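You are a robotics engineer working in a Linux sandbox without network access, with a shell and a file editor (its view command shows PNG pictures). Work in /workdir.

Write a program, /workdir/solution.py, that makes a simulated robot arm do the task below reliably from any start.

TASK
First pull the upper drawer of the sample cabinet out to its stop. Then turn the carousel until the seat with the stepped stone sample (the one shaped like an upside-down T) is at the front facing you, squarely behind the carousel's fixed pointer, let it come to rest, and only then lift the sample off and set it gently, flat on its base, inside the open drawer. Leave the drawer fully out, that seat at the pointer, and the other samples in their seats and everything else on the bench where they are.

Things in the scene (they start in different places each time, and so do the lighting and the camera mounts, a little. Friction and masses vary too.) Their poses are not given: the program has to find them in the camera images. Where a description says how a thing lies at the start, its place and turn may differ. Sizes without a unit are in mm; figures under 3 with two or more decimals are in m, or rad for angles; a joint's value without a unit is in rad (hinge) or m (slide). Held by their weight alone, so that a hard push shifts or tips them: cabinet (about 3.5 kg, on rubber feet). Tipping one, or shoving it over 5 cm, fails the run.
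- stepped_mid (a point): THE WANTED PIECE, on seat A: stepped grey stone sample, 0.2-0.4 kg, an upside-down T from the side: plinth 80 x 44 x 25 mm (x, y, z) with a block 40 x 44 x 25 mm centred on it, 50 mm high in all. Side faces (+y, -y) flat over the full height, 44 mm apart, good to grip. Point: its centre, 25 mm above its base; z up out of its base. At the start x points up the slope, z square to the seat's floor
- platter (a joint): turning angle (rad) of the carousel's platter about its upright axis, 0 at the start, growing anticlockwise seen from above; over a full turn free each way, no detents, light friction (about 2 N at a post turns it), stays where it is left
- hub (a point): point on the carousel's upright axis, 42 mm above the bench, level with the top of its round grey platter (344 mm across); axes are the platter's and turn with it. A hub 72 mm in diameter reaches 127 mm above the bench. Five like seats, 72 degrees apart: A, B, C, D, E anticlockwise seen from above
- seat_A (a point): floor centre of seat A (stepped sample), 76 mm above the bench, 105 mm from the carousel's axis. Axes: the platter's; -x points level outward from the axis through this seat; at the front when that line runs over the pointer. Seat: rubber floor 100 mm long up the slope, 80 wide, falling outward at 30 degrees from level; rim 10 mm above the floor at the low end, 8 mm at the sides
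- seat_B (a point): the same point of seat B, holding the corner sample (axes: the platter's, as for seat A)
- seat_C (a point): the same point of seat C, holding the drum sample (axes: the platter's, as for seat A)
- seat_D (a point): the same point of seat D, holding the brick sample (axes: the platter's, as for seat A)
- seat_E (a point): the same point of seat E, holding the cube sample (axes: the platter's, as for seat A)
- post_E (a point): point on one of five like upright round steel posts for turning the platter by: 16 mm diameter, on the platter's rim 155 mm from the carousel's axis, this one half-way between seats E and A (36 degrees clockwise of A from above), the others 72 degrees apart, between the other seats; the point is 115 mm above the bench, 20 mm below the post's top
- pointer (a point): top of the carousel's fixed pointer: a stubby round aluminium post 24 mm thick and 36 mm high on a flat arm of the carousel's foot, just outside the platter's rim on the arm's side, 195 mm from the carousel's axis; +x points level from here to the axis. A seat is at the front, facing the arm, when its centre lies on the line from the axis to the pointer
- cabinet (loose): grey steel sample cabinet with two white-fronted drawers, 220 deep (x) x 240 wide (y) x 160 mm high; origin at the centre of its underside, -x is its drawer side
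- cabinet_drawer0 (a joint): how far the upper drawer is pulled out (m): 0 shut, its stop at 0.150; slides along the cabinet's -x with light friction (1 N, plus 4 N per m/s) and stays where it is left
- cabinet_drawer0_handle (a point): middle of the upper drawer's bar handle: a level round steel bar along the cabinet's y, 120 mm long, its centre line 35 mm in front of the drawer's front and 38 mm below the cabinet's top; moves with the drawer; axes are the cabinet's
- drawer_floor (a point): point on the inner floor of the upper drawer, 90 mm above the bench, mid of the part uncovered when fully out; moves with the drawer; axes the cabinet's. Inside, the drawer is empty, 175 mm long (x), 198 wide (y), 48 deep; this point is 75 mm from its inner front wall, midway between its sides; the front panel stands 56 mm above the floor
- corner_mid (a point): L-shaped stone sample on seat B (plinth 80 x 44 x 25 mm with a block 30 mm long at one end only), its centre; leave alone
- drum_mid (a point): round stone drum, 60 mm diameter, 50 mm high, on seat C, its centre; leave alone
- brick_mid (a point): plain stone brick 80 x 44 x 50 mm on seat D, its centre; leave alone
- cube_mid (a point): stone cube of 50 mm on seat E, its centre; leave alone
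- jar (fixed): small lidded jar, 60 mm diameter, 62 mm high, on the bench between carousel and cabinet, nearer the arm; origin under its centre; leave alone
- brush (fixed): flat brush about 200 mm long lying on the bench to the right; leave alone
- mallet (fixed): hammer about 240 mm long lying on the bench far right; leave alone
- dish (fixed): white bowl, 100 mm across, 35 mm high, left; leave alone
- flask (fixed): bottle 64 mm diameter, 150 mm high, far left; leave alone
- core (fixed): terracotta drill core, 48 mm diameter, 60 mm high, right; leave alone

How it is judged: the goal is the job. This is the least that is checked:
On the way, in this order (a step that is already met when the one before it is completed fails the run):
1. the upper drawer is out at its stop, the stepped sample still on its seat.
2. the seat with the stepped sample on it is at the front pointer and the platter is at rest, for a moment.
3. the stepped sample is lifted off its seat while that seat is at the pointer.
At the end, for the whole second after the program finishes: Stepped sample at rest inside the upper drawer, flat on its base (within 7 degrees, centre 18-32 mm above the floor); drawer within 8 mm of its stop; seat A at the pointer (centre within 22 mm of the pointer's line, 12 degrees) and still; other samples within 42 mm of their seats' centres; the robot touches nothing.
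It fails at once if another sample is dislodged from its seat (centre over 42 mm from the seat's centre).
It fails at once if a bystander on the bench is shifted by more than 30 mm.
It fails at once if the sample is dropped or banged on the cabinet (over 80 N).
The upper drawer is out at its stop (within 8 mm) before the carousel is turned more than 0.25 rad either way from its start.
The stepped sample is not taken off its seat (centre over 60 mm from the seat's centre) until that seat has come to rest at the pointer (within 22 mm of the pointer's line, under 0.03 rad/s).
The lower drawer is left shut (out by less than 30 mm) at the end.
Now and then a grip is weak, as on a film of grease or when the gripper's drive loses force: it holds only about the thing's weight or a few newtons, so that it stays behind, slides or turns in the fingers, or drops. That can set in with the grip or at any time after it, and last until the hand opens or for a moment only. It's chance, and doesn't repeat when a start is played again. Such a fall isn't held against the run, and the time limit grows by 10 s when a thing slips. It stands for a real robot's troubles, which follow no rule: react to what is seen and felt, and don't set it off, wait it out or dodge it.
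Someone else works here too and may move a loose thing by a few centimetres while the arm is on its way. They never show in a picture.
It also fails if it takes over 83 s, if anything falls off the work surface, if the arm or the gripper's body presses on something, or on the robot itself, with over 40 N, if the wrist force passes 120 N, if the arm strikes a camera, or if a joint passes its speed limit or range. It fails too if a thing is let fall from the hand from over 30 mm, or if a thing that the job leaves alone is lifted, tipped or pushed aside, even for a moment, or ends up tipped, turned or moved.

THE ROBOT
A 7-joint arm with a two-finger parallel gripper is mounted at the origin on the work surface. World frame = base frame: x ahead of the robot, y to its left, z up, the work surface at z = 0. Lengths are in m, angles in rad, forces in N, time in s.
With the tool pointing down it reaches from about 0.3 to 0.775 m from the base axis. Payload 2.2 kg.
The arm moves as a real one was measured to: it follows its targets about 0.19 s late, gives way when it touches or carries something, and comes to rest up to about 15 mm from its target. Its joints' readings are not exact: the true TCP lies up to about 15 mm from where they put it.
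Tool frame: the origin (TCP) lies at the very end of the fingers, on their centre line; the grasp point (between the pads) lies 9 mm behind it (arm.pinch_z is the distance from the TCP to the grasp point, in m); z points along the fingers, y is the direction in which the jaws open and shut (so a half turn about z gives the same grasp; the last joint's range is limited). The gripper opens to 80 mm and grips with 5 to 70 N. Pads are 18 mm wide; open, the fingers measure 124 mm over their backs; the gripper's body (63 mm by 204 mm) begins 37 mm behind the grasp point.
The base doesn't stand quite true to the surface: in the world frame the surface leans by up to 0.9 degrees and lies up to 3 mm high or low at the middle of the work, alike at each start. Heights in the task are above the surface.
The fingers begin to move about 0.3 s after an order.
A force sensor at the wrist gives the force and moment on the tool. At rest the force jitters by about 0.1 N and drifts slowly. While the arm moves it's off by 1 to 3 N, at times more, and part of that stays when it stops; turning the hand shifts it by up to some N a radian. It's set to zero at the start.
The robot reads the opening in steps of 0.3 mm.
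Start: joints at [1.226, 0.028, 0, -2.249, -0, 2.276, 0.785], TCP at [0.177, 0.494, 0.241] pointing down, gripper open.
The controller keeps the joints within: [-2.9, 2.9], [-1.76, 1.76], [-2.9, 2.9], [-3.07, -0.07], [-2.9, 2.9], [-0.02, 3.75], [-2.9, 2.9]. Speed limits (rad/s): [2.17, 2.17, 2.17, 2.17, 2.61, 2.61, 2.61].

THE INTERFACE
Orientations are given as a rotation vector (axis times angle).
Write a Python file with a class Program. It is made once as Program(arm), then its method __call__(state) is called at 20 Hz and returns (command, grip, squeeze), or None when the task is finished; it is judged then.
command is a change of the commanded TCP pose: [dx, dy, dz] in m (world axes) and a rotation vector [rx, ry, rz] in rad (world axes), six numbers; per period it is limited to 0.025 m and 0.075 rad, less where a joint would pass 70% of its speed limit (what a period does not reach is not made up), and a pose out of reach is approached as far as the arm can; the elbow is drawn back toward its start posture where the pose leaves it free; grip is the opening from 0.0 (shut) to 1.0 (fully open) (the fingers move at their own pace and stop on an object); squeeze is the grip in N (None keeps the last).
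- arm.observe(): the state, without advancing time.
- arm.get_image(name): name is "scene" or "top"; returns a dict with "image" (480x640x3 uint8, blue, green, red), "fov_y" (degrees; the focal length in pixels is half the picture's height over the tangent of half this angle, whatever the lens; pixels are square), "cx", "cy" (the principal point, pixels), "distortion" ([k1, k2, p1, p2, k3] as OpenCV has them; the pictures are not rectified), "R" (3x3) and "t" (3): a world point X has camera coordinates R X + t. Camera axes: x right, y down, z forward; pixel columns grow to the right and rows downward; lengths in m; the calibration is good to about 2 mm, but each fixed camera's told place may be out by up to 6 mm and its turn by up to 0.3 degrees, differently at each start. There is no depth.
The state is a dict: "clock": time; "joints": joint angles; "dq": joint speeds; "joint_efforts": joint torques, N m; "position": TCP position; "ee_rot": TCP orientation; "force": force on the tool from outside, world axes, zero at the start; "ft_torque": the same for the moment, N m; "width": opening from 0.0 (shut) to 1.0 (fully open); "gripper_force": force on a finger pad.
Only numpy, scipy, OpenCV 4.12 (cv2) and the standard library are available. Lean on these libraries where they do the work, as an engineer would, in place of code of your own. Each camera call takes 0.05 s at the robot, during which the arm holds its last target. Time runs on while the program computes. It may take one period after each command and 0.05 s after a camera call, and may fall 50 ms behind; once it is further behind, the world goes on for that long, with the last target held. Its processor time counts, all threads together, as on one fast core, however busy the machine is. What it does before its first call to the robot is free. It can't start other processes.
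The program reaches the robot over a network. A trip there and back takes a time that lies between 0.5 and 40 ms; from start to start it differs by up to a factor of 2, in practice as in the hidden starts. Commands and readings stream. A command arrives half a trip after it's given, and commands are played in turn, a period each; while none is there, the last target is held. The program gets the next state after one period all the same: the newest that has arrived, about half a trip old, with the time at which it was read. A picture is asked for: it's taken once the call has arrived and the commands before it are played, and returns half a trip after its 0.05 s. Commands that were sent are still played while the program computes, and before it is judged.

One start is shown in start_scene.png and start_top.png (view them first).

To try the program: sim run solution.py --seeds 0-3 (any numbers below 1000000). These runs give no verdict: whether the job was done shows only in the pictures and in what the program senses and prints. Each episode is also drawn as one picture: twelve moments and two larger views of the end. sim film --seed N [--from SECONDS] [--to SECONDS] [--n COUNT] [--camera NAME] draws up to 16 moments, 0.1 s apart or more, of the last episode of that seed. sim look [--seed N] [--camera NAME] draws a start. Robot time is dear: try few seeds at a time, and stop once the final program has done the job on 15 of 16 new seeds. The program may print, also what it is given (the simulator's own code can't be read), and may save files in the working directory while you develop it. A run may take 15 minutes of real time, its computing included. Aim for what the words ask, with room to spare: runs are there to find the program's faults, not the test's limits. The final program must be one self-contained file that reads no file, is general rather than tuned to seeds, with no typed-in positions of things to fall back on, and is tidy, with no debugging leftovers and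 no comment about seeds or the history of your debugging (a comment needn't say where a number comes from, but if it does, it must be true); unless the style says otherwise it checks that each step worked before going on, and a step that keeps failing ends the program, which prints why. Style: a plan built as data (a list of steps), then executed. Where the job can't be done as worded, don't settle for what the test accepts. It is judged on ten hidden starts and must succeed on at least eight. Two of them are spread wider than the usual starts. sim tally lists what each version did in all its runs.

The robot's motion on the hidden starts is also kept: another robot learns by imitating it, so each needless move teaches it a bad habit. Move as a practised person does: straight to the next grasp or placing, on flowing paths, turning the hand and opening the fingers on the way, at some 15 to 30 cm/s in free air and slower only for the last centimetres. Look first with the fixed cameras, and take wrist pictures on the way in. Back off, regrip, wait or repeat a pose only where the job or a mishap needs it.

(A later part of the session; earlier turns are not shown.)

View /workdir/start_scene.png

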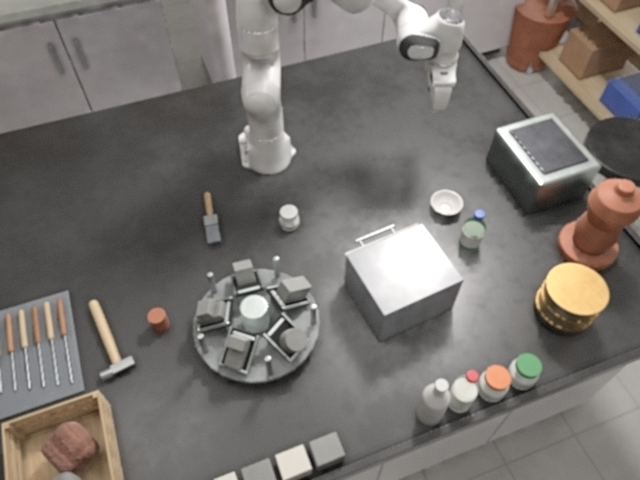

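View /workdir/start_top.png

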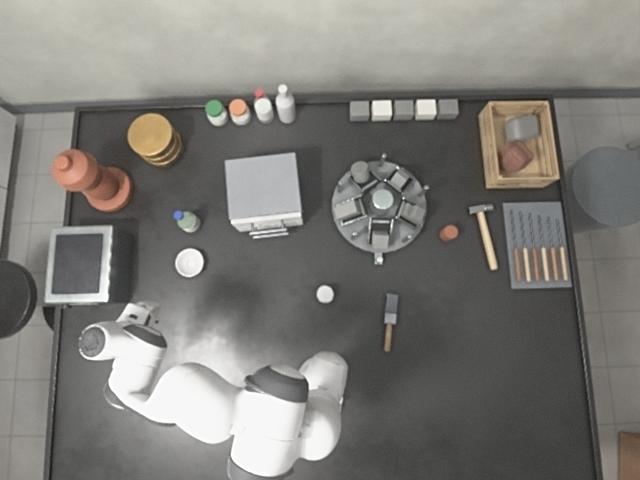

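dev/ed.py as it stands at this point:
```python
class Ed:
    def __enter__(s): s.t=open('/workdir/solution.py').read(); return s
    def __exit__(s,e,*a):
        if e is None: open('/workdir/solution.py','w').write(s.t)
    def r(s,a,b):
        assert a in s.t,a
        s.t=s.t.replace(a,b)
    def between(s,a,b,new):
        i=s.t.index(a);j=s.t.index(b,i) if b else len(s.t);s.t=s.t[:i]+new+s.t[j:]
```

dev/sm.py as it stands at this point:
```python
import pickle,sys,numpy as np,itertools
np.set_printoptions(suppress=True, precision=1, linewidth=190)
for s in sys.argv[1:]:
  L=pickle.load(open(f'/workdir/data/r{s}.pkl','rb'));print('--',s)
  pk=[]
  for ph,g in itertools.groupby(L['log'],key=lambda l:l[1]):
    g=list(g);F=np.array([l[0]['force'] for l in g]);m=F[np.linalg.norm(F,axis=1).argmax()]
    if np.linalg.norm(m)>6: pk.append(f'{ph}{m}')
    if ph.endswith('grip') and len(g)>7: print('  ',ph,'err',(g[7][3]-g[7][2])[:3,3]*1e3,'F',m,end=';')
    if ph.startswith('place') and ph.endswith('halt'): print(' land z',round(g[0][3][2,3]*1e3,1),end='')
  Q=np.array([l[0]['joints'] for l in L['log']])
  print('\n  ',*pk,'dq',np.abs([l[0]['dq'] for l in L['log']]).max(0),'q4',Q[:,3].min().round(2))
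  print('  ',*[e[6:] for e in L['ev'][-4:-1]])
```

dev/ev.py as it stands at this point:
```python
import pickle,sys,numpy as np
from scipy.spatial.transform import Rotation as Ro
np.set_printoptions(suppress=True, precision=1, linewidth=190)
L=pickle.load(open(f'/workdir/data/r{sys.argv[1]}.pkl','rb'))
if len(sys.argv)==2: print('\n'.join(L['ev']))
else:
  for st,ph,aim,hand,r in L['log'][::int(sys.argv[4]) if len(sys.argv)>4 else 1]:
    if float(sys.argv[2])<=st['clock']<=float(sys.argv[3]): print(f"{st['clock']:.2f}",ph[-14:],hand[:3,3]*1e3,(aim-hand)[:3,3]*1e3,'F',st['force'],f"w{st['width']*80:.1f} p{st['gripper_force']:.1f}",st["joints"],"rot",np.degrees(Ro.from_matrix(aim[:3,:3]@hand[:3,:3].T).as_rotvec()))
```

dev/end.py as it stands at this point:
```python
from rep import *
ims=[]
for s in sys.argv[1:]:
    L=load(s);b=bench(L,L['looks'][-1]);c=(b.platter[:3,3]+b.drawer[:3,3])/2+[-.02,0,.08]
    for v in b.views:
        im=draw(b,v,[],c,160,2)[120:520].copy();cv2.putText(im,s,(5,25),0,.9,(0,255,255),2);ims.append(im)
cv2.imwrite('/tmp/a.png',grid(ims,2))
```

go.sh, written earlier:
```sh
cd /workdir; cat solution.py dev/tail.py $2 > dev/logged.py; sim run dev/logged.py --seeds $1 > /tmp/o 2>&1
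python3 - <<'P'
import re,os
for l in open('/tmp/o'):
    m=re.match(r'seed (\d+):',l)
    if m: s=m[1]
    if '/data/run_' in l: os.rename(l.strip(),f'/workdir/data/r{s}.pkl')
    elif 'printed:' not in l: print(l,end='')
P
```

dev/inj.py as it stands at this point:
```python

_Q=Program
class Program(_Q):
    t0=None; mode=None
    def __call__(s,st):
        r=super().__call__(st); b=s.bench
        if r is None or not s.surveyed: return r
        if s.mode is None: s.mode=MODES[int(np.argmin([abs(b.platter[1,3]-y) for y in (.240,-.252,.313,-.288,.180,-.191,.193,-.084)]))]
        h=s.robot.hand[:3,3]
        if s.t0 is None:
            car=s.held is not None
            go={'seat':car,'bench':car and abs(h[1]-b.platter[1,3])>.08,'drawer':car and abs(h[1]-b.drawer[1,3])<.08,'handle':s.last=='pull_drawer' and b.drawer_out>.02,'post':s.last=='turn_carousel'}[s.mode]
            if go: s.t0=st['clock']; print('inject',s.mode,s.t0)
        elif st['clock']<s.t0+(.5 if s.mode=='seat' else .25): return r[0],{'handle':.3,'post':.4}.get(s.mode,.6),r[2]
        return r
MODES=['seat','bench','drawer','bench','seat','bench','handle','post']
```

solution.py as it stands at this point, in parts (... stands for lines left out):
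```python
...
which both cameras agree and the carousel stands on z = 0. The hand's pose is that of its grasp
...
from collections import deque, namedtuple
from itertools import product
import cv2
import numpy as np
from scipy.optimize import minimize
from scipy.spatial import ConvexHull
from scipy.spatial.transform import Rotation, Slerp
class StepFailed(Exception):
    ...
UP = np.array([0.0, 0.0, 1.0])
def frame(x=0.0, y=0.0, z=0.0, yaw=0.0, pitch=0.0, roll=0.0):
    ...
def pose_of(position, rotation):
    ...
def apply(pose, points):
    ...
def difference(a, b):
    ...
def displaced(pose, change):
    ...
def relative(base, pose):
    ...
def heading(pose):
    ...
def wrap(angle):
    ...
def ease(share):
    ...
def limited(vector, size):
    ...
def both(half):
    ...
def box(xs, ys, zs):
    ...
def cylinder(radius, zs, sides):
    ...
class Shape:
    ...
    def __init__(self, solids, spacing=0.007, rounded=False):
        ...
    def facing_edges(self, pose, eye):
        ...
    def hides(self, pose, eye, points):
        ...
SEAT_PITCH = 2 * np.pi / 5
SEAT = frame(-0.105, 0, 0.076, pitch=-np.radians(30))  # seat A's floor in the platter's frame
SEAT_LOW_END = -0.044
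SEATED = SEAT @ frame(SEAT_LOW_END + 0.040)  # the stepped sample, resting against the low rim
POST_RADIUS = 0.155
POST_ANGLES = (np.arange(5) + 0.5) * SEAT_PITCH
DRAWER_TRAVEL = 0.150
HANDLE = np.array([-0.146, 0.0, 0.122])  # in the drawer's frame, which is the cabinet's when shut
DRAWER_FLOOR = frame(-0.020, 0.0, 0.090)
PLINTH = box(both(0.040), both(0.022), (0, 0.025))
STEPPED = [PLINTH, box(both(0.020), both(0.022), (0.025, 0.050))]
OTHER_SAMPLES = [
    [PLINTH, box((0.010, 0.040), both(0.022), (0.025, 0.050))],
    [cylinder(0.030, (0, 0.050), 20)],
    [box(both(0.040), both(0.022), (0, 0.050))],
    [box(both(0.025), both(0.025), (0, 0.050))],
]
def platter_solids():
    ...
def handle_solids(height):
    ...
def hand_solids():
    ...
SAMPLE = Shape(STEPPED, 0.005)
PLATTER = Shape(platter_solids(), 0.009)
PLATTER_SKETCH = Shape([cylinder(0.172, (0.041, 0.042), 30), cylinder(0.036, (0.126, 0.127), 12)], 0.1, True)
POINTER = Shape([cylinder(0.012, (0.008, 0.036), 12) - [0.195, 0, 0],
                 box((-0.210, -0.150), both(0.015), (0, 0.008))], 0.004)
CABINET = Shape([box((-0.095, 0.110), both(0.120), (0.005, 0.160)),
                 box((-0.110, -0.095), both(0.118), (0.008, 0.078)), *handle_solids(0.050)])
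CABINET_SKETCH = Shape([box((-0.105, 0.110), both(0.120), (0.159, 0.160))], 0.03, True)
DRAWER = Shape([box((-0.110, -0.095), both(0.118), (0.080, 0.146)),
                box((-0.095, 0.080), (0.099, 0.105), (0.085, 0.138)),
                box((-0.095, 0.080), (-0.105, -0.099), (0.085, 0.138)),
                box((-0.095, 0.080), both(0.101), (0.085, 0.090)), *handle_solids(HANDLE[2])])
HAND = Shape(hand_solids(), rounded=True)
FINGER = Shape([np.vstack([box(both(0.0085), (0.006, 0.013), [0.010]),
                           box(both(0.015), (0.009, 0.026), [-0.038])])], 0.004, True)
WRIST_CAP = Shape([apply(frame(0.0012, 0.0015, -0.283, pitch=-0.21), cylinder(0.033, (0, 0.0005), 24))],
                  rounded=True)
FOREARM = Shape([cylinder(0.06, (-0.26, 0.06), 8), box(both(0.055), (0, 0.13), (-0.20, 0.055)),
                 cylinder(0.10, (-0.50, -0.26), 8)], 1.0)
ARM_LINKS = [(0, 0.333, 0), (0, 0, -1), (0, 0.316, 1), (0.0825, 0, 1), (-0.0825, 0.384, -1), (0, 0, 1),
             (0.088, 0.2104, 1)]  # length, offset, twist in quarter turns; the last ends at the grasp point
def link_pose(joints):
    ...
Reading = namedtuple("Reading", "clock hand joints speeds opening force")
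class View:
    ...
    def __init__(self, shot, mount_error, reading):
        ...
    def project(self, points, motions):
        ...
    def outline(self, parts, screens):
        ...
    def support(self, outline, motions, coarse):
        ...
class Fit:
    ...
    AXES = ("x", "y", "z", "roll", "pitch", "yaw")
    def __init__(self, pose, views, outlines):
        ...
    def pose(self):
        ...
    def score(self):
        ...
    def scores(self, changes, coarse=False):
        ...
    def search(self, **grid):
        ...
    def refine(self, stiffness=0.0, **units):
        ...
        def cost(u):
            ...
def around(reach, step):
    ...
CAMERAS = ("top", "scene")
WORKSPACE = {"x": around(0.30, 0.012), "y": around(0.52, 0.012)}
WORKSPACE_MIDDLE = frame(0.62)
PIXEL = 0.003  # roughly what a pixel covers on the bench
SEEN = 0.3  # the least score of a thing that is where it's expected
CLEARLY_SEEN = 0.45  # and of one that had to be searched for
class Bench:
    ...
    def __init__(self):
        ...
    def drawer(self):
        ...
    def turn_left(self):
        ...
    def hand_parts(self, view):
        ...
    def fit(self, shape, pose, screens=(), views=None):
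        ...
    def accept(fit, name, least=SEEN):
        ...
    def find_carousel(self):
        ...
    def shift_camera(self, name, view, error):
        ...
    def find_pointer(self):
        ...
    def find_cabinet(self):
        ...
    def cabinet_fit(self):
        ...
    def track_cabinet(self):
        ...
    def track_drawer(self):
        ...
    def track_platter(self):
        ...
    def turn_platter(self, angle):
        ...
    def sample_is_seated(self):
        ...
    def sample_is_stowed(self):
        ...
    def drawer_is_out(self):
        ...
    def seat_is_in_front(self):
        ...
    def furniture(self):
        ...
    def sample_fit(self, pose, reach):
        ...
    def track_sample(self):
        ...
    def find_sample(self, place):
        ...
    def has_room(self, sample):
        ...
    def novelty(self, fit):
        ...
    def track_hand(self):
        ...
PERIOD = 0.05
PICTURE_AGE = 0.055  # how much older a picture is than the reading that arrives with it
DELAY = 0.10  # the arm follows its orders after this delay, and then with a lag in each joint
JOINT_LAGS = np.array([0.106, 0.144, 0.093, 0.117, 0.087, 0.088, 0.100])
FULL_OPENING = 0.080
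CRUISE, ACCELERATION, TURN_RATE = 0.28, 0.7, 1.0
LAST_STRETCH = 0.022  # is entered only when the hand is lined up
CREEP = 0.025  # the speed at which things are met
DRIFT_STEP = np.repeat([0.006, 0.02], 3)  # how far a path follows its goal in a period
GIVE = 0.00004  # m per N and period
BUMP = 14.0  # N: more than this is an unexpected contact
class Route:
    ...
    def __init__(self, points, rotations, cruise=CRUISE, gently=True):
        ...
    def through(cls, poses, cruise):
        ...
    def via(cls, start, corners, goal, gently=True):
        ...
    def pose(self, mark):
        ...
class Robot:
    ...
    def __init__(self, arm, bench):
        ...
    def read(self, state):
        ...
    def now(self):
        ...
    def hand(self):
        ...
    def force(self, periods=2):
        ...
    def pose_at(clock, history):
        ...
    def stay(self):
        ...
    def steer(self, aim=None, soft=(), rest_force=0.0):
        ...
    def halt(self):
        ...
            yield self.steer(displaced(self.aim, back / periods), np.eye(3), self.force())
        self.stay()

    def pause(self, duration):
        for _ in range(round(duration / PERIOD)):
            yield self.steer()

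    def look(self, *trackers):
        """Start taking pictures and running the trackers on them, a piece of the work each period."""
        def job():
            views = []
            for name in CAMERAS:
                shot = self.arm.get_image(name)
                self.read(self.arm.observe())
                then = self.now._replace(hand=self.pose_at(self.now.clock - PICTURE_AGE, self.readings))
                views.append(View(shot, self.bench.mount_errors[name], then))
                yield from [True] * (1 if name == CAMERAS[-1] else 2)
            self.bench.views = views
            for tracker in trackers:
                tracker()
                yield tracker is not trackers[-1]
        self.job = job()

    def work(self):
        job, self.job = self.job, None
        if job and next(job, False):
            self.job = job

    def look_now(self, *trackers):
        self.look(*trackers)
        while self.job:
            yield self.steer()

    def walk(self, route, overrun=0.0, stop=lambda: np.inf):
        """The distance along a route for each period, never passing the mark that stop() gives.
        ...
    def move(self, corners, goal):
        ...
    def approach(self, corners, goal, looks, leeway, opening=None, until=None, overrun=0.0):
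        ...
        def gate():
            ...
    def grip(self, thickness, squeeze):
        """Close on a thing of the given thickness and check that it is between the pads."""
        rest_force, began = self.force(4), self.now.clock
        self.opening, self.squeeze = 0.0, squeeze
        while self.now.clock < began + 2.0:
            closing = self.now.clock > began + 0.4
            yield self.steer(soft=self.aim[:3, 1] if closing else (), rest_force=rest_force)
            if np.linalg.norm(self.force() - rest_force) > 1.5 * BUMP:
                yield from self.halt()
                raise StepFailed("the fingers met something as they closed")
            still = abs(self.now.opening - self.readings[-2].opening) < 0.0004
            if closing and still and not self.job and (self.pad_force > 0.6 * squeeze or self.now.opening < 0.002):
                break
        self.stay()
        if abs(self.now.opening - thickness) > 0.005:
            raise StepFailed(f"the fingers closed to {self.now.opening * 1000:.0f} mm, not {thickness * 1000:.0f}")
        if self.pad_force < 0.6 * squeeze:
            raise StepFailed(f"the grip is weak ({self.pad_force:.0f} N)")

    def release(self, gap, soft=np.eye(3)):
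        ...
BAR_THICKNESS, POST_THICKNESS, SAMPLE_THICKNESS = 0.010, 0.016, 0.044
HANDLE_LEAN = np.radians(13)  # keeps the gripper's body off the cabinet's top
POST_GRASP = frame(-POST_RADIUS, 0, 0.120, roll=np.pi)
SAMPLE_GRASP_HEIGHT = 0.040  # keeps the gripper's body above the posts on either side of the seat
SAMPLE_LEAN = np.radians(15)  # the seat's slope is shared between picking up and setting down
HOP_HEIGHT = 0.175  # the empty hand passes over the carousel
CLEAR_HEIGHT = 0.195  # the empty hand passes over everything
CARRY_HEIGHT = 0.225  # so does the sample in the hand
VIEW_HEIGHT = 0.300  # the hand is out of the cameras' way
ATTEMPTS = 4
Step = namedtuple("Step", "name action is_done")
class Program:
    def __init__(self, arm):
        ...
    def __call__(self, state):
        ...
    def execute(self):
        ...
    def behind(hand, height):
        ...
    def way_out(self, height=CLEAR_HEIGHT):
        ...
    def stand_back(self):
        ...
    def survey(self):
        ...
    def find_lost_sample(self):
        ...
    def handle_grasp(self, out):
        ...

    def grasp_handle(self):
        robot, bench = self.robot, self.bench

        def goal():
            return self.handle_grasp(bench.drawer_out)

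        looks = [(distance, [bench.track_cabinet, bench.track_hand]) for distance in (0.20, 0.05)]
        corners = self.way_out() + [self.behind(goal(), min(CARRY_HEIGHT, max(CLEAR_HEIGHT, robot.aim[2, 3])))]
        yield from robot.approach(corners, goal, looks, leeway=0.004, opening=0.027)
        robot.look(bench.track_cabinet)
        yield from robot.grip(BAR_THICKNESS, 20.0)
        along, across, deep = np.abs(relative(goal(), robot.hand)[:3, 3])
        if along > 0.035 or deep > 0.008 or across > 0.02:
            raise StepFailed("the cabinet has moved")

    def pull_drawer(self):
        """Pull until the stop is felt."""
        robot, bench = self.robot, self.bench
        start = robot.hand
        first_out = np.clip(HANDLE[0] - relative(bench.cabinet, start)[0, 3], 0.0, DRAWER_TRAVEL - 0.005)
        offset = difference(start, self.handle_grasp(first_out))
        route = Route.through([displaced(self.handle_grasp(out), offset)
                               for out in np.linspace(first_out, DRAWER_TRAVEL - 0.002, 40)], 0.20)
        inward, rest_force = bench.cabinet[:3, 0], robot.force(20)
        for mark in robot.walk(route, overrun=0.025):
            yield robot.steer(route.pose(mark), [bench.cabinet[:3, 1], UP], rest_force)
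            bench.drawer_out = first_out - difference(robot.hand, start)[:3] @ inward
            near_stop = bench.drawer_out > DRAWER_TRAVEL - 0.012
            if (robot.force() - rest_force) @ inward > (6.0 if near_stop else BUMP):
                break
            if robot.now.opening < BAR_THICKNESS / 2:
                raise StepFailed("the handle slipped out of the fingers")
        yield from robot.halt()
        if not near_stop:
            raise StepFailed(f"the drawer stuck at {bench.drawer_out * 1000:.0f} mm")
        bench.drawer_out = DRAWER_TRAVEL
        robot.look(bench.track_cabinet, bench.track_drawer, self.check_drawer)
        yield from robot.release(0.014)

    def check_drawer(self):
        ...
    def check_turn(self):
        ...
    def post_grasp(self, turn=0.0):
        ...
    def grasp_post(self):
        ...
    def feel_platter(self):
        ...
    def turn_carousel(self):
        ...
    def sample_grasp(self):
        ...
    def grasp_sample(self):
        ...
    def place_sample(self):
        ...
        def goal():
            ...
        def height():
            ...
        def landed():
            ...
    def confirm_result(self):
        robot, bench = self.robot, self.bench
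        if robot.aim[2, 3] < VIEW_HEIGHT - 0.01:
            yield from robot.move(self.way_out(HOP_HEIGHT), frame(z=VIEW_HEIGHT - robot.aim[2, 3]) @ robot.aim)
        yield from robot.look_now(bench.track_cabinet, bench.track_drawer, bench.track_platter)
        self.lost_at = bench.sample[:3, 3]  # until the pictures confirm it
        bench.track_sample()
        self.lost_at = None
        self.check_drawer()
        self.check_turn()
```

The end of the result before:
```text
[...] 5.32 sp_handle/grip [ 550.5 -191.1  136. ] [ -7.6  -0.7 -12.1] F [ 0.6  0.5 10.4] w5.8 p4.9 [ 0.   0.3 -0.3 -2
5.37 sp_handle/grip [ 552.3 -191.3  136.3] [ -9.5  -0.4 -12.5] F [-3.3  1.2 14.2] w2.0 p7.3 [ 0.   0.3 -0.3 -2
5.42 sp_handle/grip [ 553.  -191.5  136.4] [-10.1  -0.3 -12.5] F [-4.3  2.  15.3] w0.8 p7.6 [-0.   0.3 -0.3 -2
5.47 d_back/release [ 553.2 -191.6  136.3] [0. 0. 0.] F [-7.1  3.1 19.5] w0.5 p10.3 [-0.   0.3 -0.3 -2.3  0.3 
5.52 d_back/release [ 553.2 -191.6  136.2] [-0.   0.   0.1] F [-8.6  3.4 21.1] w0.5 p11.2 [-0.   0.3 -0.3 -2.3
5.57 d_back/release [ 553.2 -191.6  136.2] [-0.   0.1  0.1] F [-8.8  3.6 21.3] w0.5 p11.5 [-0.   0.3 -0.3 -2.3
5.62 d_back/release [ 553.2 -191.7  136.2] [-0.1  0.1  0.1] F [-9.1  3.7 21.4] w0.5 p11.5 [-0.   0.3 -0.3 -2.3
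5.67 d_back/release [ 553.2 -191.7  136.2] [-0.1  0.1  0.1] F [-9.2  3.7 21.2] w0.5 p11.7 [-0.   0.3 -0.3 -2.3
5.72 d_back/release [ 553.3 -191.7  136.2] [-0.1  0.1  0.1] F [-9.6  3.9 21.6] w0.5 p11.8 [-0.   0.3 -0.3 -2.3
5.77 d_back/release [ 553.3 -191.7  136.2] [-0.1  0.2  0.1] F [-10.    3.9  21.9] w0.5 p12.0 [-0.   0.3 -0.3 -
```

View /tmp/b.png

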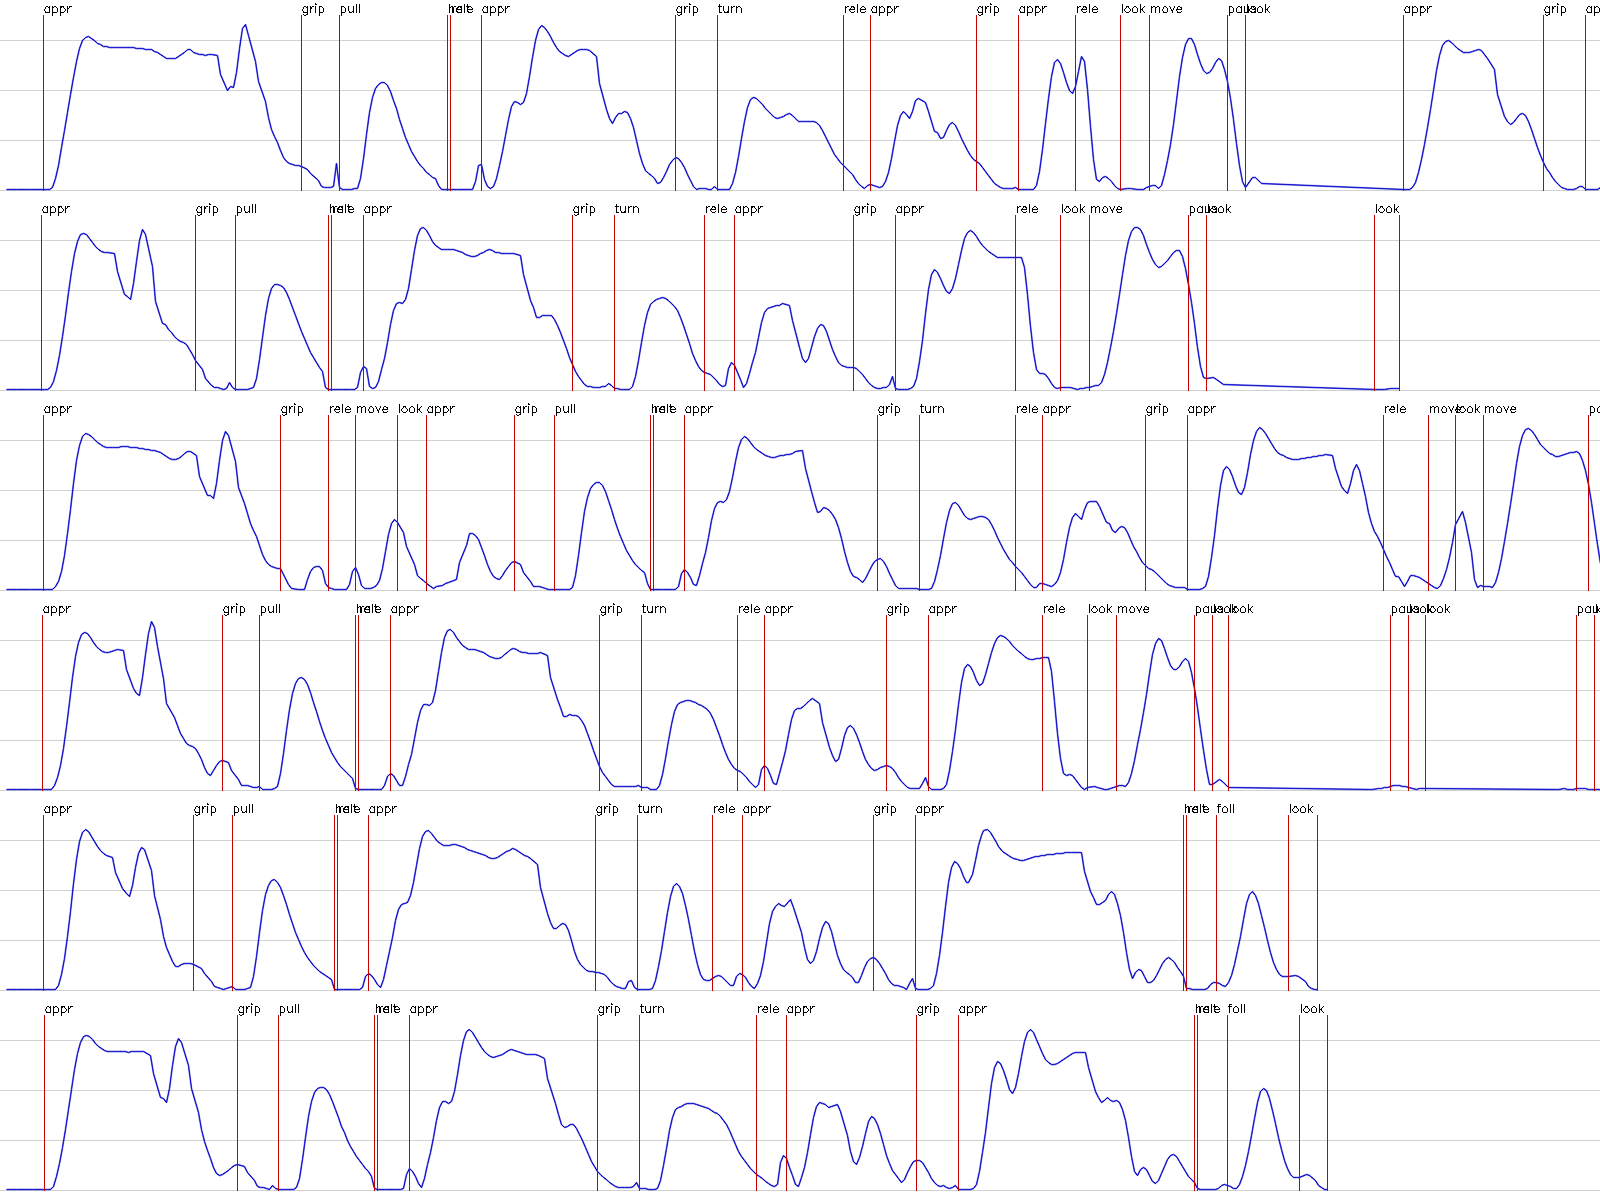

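```bash
cd /workdir; PYTHONPATH=dev python3 - <<'E'
from ed import Ed
with Ed() as e:
    e.r("def look(self, *trackers):","def look(self, *trackers, cameras=CAMERAS):")
    e.r("            for name in CAMERAS:\n                shot","            for name in cameras:\n                shot")
    e.r("name == CAMERAS[-1]","name == cameras[-1]")
    e.r("def look_now(self, *trackers):\n        self.look(*trackers)","def look_now(self, *trackers, cameras=CAMERAS):\n        self.look(*trackers, cameras=cameras)")
    e.r("(0.20, 0.05)","(0.11, 0.04)")
    e.between("        robot.look(bench.track_cabinet)\n","    def pull_drawer",'''        yield from robot.look_now(bench.track_cabinet, cameras=["scene"])  # a last glance as the arm settles
        along, across, _ = np.abs(relative(goal(), robot.aim)[:3, 3])
        if along > 0.030 or across > 0.006:
            raise StepFailed("the cabinet has moved")
        yield from robot.grip(BAR_THICKNESS, 20.0)

''')
    e.r("closing and still and not self.job and","closing and still and")
    e.r("""            yield from robot.move(self.way_out(HOP_HEIGHT), frame(z=VIEW_HEIGHT - robot.aim[2, 3]) @ robot.aim)
""","""            yield from robot.move([], frame(*robot.aim[:2, 3], VIEW_HEIGHT, heading(robot.aim), roll=np.pi))
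""")
s=open('dev/inj.py').read()
s=s.replace("'seat','bench','handle'","'seat','tilt','handle'").replace("{'seat':car,","{'seat':car,'tilt':car and h[2]>.2,")
s=s.replace("        elif st['clock']<s.t0+(.5 if s.mode=='seat' else .25)","        elif s.mode!='tilt' and st['clock']<s.t0+.25")
s=s.replace("    def __call__(s,st):","    def place_sample(s):\n        if s.mode=='tilt' and s.t0 is None: s.held=frame(pitch=.35)@s.held\n        yield from super().place_sample()\n    def __call__(s,st):")
open('dev/inj.py','w').write(s)
E
bash dev/go.sh 4-7 dev/inj.py;  python3 dev/sm.py 4 5 6 7; python3 dev/ev.py 5 | tail -16 | cut -c1-140; python3 dev/end.py 4 5 6 7
```

View /tmp/a.png

```text
seed 4: ran (26.77 s, 0.34 s of it while the program computed)
  peaks (forces smoothed over 0.04 s; joint_speed as a share of its limit): {'wrist_N': 10.78, 'joint_speed': 0.63}
    inject seat 16.1333
    16.9 s: could not set the sample in the drawer: the sample slipped out of the fingers
    Done: the sample is in the open drawer and its seat is at the pointer.
seed 5: ran (23.41 s, 0.23 s of it while the program computed)
  peaks (forces smoothed over 0.04 s; joint_speed as a share of its limit): {'wrist_N': 10.48, 'joint_speed': 0.56}
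    inject tilt 16.45
    Done: the sample is in the open drawer and its seat is at the pointer.
seed 6: ran (22.39 s, 0.31 s of it while the program computed)
  peaks (forces smoothed over 0.04 s; joint_speed as a share of its limit): {'wrist_N': 9.25, 'joint_speed': 0.6}
    inject handle 6.0417
    Done: the sample is in the open drawer and its seat is at the pointer.
seed 7: ran (21.55 s, 0.26 s of it while the program computed)
  peaks (forces smoothed over 0.04 s; joint_speed as a share of its limit): {'wrist_N': 10.4, 'joint_speed': 0.53}
    inject post 10.5333
    Done: the sample is in the open drawer and its seat is at the pointer.
seed 4 drawn, picture: /workdir/pics/film_37_4.png
seed 5 drawn, picture: /workdir/pics/film_37_5.png
seed 6 drawn, picture: /workdir/pics/film_37_6.png
seed 7 drawn, picture: /workdir/pics/film_37_7.png
4 run
-- 4
   grasp_handle/grip err [1.6 1.3 1.8] F [-11.9   3.6   6. ];   grasp_post/grip err [ 1.9 -0.3 -0.9] F [ 1.5 -2.5  0.2];   grasp_sample/grip err [ 0.8 -0.7  3.6] F [-8.3  5.1  6.6];   grasp_sample/grip err [1.9 0.4 3.4] F [-7.9  4.6  7.9]; land z 129.3
   grasp_handle/grip[-11.9   3.6   6. ] pull_drawer[-6.7  3.2  6. ] pull_drawer/halt[ 6.   1.1 -1.8] pull_drawer/release[ 6.3  1.7 -1.3] turn_carousel[ 6.7 -1.1 -6.1] grasp_sample/grip[-8.3  5.1  6.6] grasp_sample/grip[-7.9  4.6  7.9] place_sample/place_sample/approach/halt[-0.7  0.   6.6] dq [0.5 0.8 0.7 0.7 1.2 0.7 1.6] q4 -2.81
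   track_drawer 151.5 [('drawer', 0.8)] 12ms track_platter -0.9 [('platter', 0.8)] 16ms track_sample (array([ 489.3, -220.1,   90. ,   -4.8]), array([7.2, 6.3, 0. , 0.7]), array([0., 0., 1.])) [('stepped sample', 0.83)] 14ms
-- 5
   grasp_handle/grip err [1.1 1.8 1.2] F [-1.  -0.   1.8];   grasp_post/grip err [0.9 1.3 3.7] F [-2.   1.4  5.6];   grasp_sample/grip err [1.1 1.1 0.8] F [-0.8 -2.2 -0.1]; land z 140.9 land z 130.7
   pull_drawer[ 2.9 -3.5  5.7] pull_drawer/halt[ 7.   0.7 -0.4] pull_drawer/release[ 8.   0.7 -0.4] grasp_post/grip[-2.   1.4  5.6] turn_carousel[ 8.9 -6.5 -4.1] turn_carousel/release[ 5.7 -4.3 -1.8] place_sample/place_sample/approach[ 0.5 -0.1 -6. ] place_sample/place_sample/approach/halt[-0.9 -3.7  6.8] place_sample/place_sample/approach/halt[ 2.4 -2.8  7.6] dq [0.4 0.9 0.4 1.1 1.  1.  1.5] q4 -2.6
   track_drawer 146.1 [('drawer', 0.74)] 13ms track_platter -0.4 [('platter', 0.81)] 16ms track_sample (array([587. , 242.2,  92.8, -10.7]), array([-1.2, -0.4,  0. , -2.7]), array([0., 0., 1.])) [('stepped sample', 0.62)] 18ms
-- 6
   grasp_handle/grip err [1.6 1.4 1. ] F [-6.5  2.2  6.6];   grasp_post/grip err [ 1.7 -0.2 -0.2] F [-0.4 -1.2  2. ];   grasp_sample/grip err [ 0.7 -0.1  3.7] F [ 1.1 -1.9  2.3]; land z 134.3
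   grasp_handle/grip[-6.5  2.2  6.6] pull_drawer[-7.5  2.6  6.3] pull_drawer/release[ 6.9  0.2 -2.5] turn_carousel[ 3.7 -5.5 -3.9] place_sample/place_sample/approach[ 0.4 -1.3 -6.2] place_sample/place_sample/approach/halt[-3.2 -0.   6. ] dq [0.5 0.8 0.7 0.7 0.9 0.7 1.6] q4 -2.77
   track_drawer 148.5 [('drawer', 0.75)] 10ms track_platter -0.2 [('platter', 0.82)] 26ms track_sample (array([ 529. , -167.7,   93.6,   -5.2]), array([-1.6,  7.7,  0. , -2.5]), array([0., 0., 1.])) [('stepped sample', 0.79)] 15ms
-- 7
   grasp_handle/grip err [0.7 1.9 1.7] F [1.1 0.3 1.4];   grasp_post/grip err [ 2.4  0.2 -0.3] F [ 0.1 -9.8 -1.8];   grasp_sample/grip err [0.7 0.6 0.4] F [ 0.7 -1.2 -1.5]; land z 124.0
   pull_drawer[ 8.1  1.1 -1.9] pull_drawer/halt[ 6.   1.6 -0.9] grasp_post/grip[ 0.1 -9.8 -1.8] turn_carousel[ 6.8 -5.7 -6.9] place_sample/place_sample/approach/halt[-1.7  1.1 10.4] dq [0.4 0.8 0.3 1.  0.7 0.9 1.4] q4 -2.61
   track_drawer 150.2 [('drawer', 0.86)] 9ms track_platter -1.3 [('platter', 0.81)] 21ms track_sample (array([569.2, 228. ,  90. ,   5.9]), array([ 3.6,  1.6, -0. ,  0.6]), array([0., 0., 1.])) [('stepped sample', 0.65)] 18ms
14.90 == grasp_sample/grip hand [ 463.7 -181.3  118.9   -2.4] F [ 0.3 -0.5 -0.3] w 71.9 pad 0.0
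15.60 == place_sample/place_sample/approach hand [ 467.3 -183.9  109.3   -2.4] F [ 0.2 -0.4 -0.1] w 43.5 pad 40.0
17.82 track_hand [-12.8  12.8   2.1   1.3   1.4   0.1] [] 16ms
17.82 track_cabinet [750.8 219.3   2.8  -8. ] [('cabinet', 0.82)] 28ms
18.97 == place_sample/place_sample/approach/halt hand [586.4 241.3 140.9  -8.8] F [-0.9 -3.7  6.8] w 43.5 pad 40.0
19.02 == place_sample/place_sample/pause hand [586.9 241.4 141.2  -8.9] F [ 1.  -1.3  1.6] w 43.5 pad 40.0
19.37 == place_sample/place_sample/approach hand [585.9 242.7 139.1  -9.2] F [ 0.4 -0.4 -0.8] w 43.7 pad 5.0
19.97 == place_sample/place_sample/approach/halt hand [587.7 243.6 130.7  -8.8] F [ 2.4 -2.8  7.6] w 43.7 pad 5.0
20.02 == place_sample/place_sample/release hand [587.7 243.5 130.6  -8.8] F [ 1.3 -1.6  4.1] w 43.7 pad 5.0
20.52 == confirm_result/move hand [587.3 244.6 128.9  -8.6] F [ 1.6 -0.  -0.5] w 58.6 pad 0.0
21.67 == confirm_result/look_now hand [584.5 245.  273.6  -7.6] F [-0.6 -0.3 -0.5] w 67.6 pad 0.0
21.90 track_cabinet [752.8 219.1   2.8  -8.1] [('cabinet', 0.74)] 27ms
21.90 track_drawer 146.1 [('drawer', 0.74)] 13ms
21.90 track_platter -0.4 [('platter', 0.81)] 16ms
21.90 track_sample (array([587. , 242.2,  92.8, -10.7]), array([-1.2, -0.4,  0. , -2.7]), array([0., 0., 1.])) [('stepped sample', 0.62)] 18
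22.10 ==  hand [581.3 240.1 292.5  -7.9] F [ 1.  -0.6 -0.2] w 67.6 pad 0.0
```

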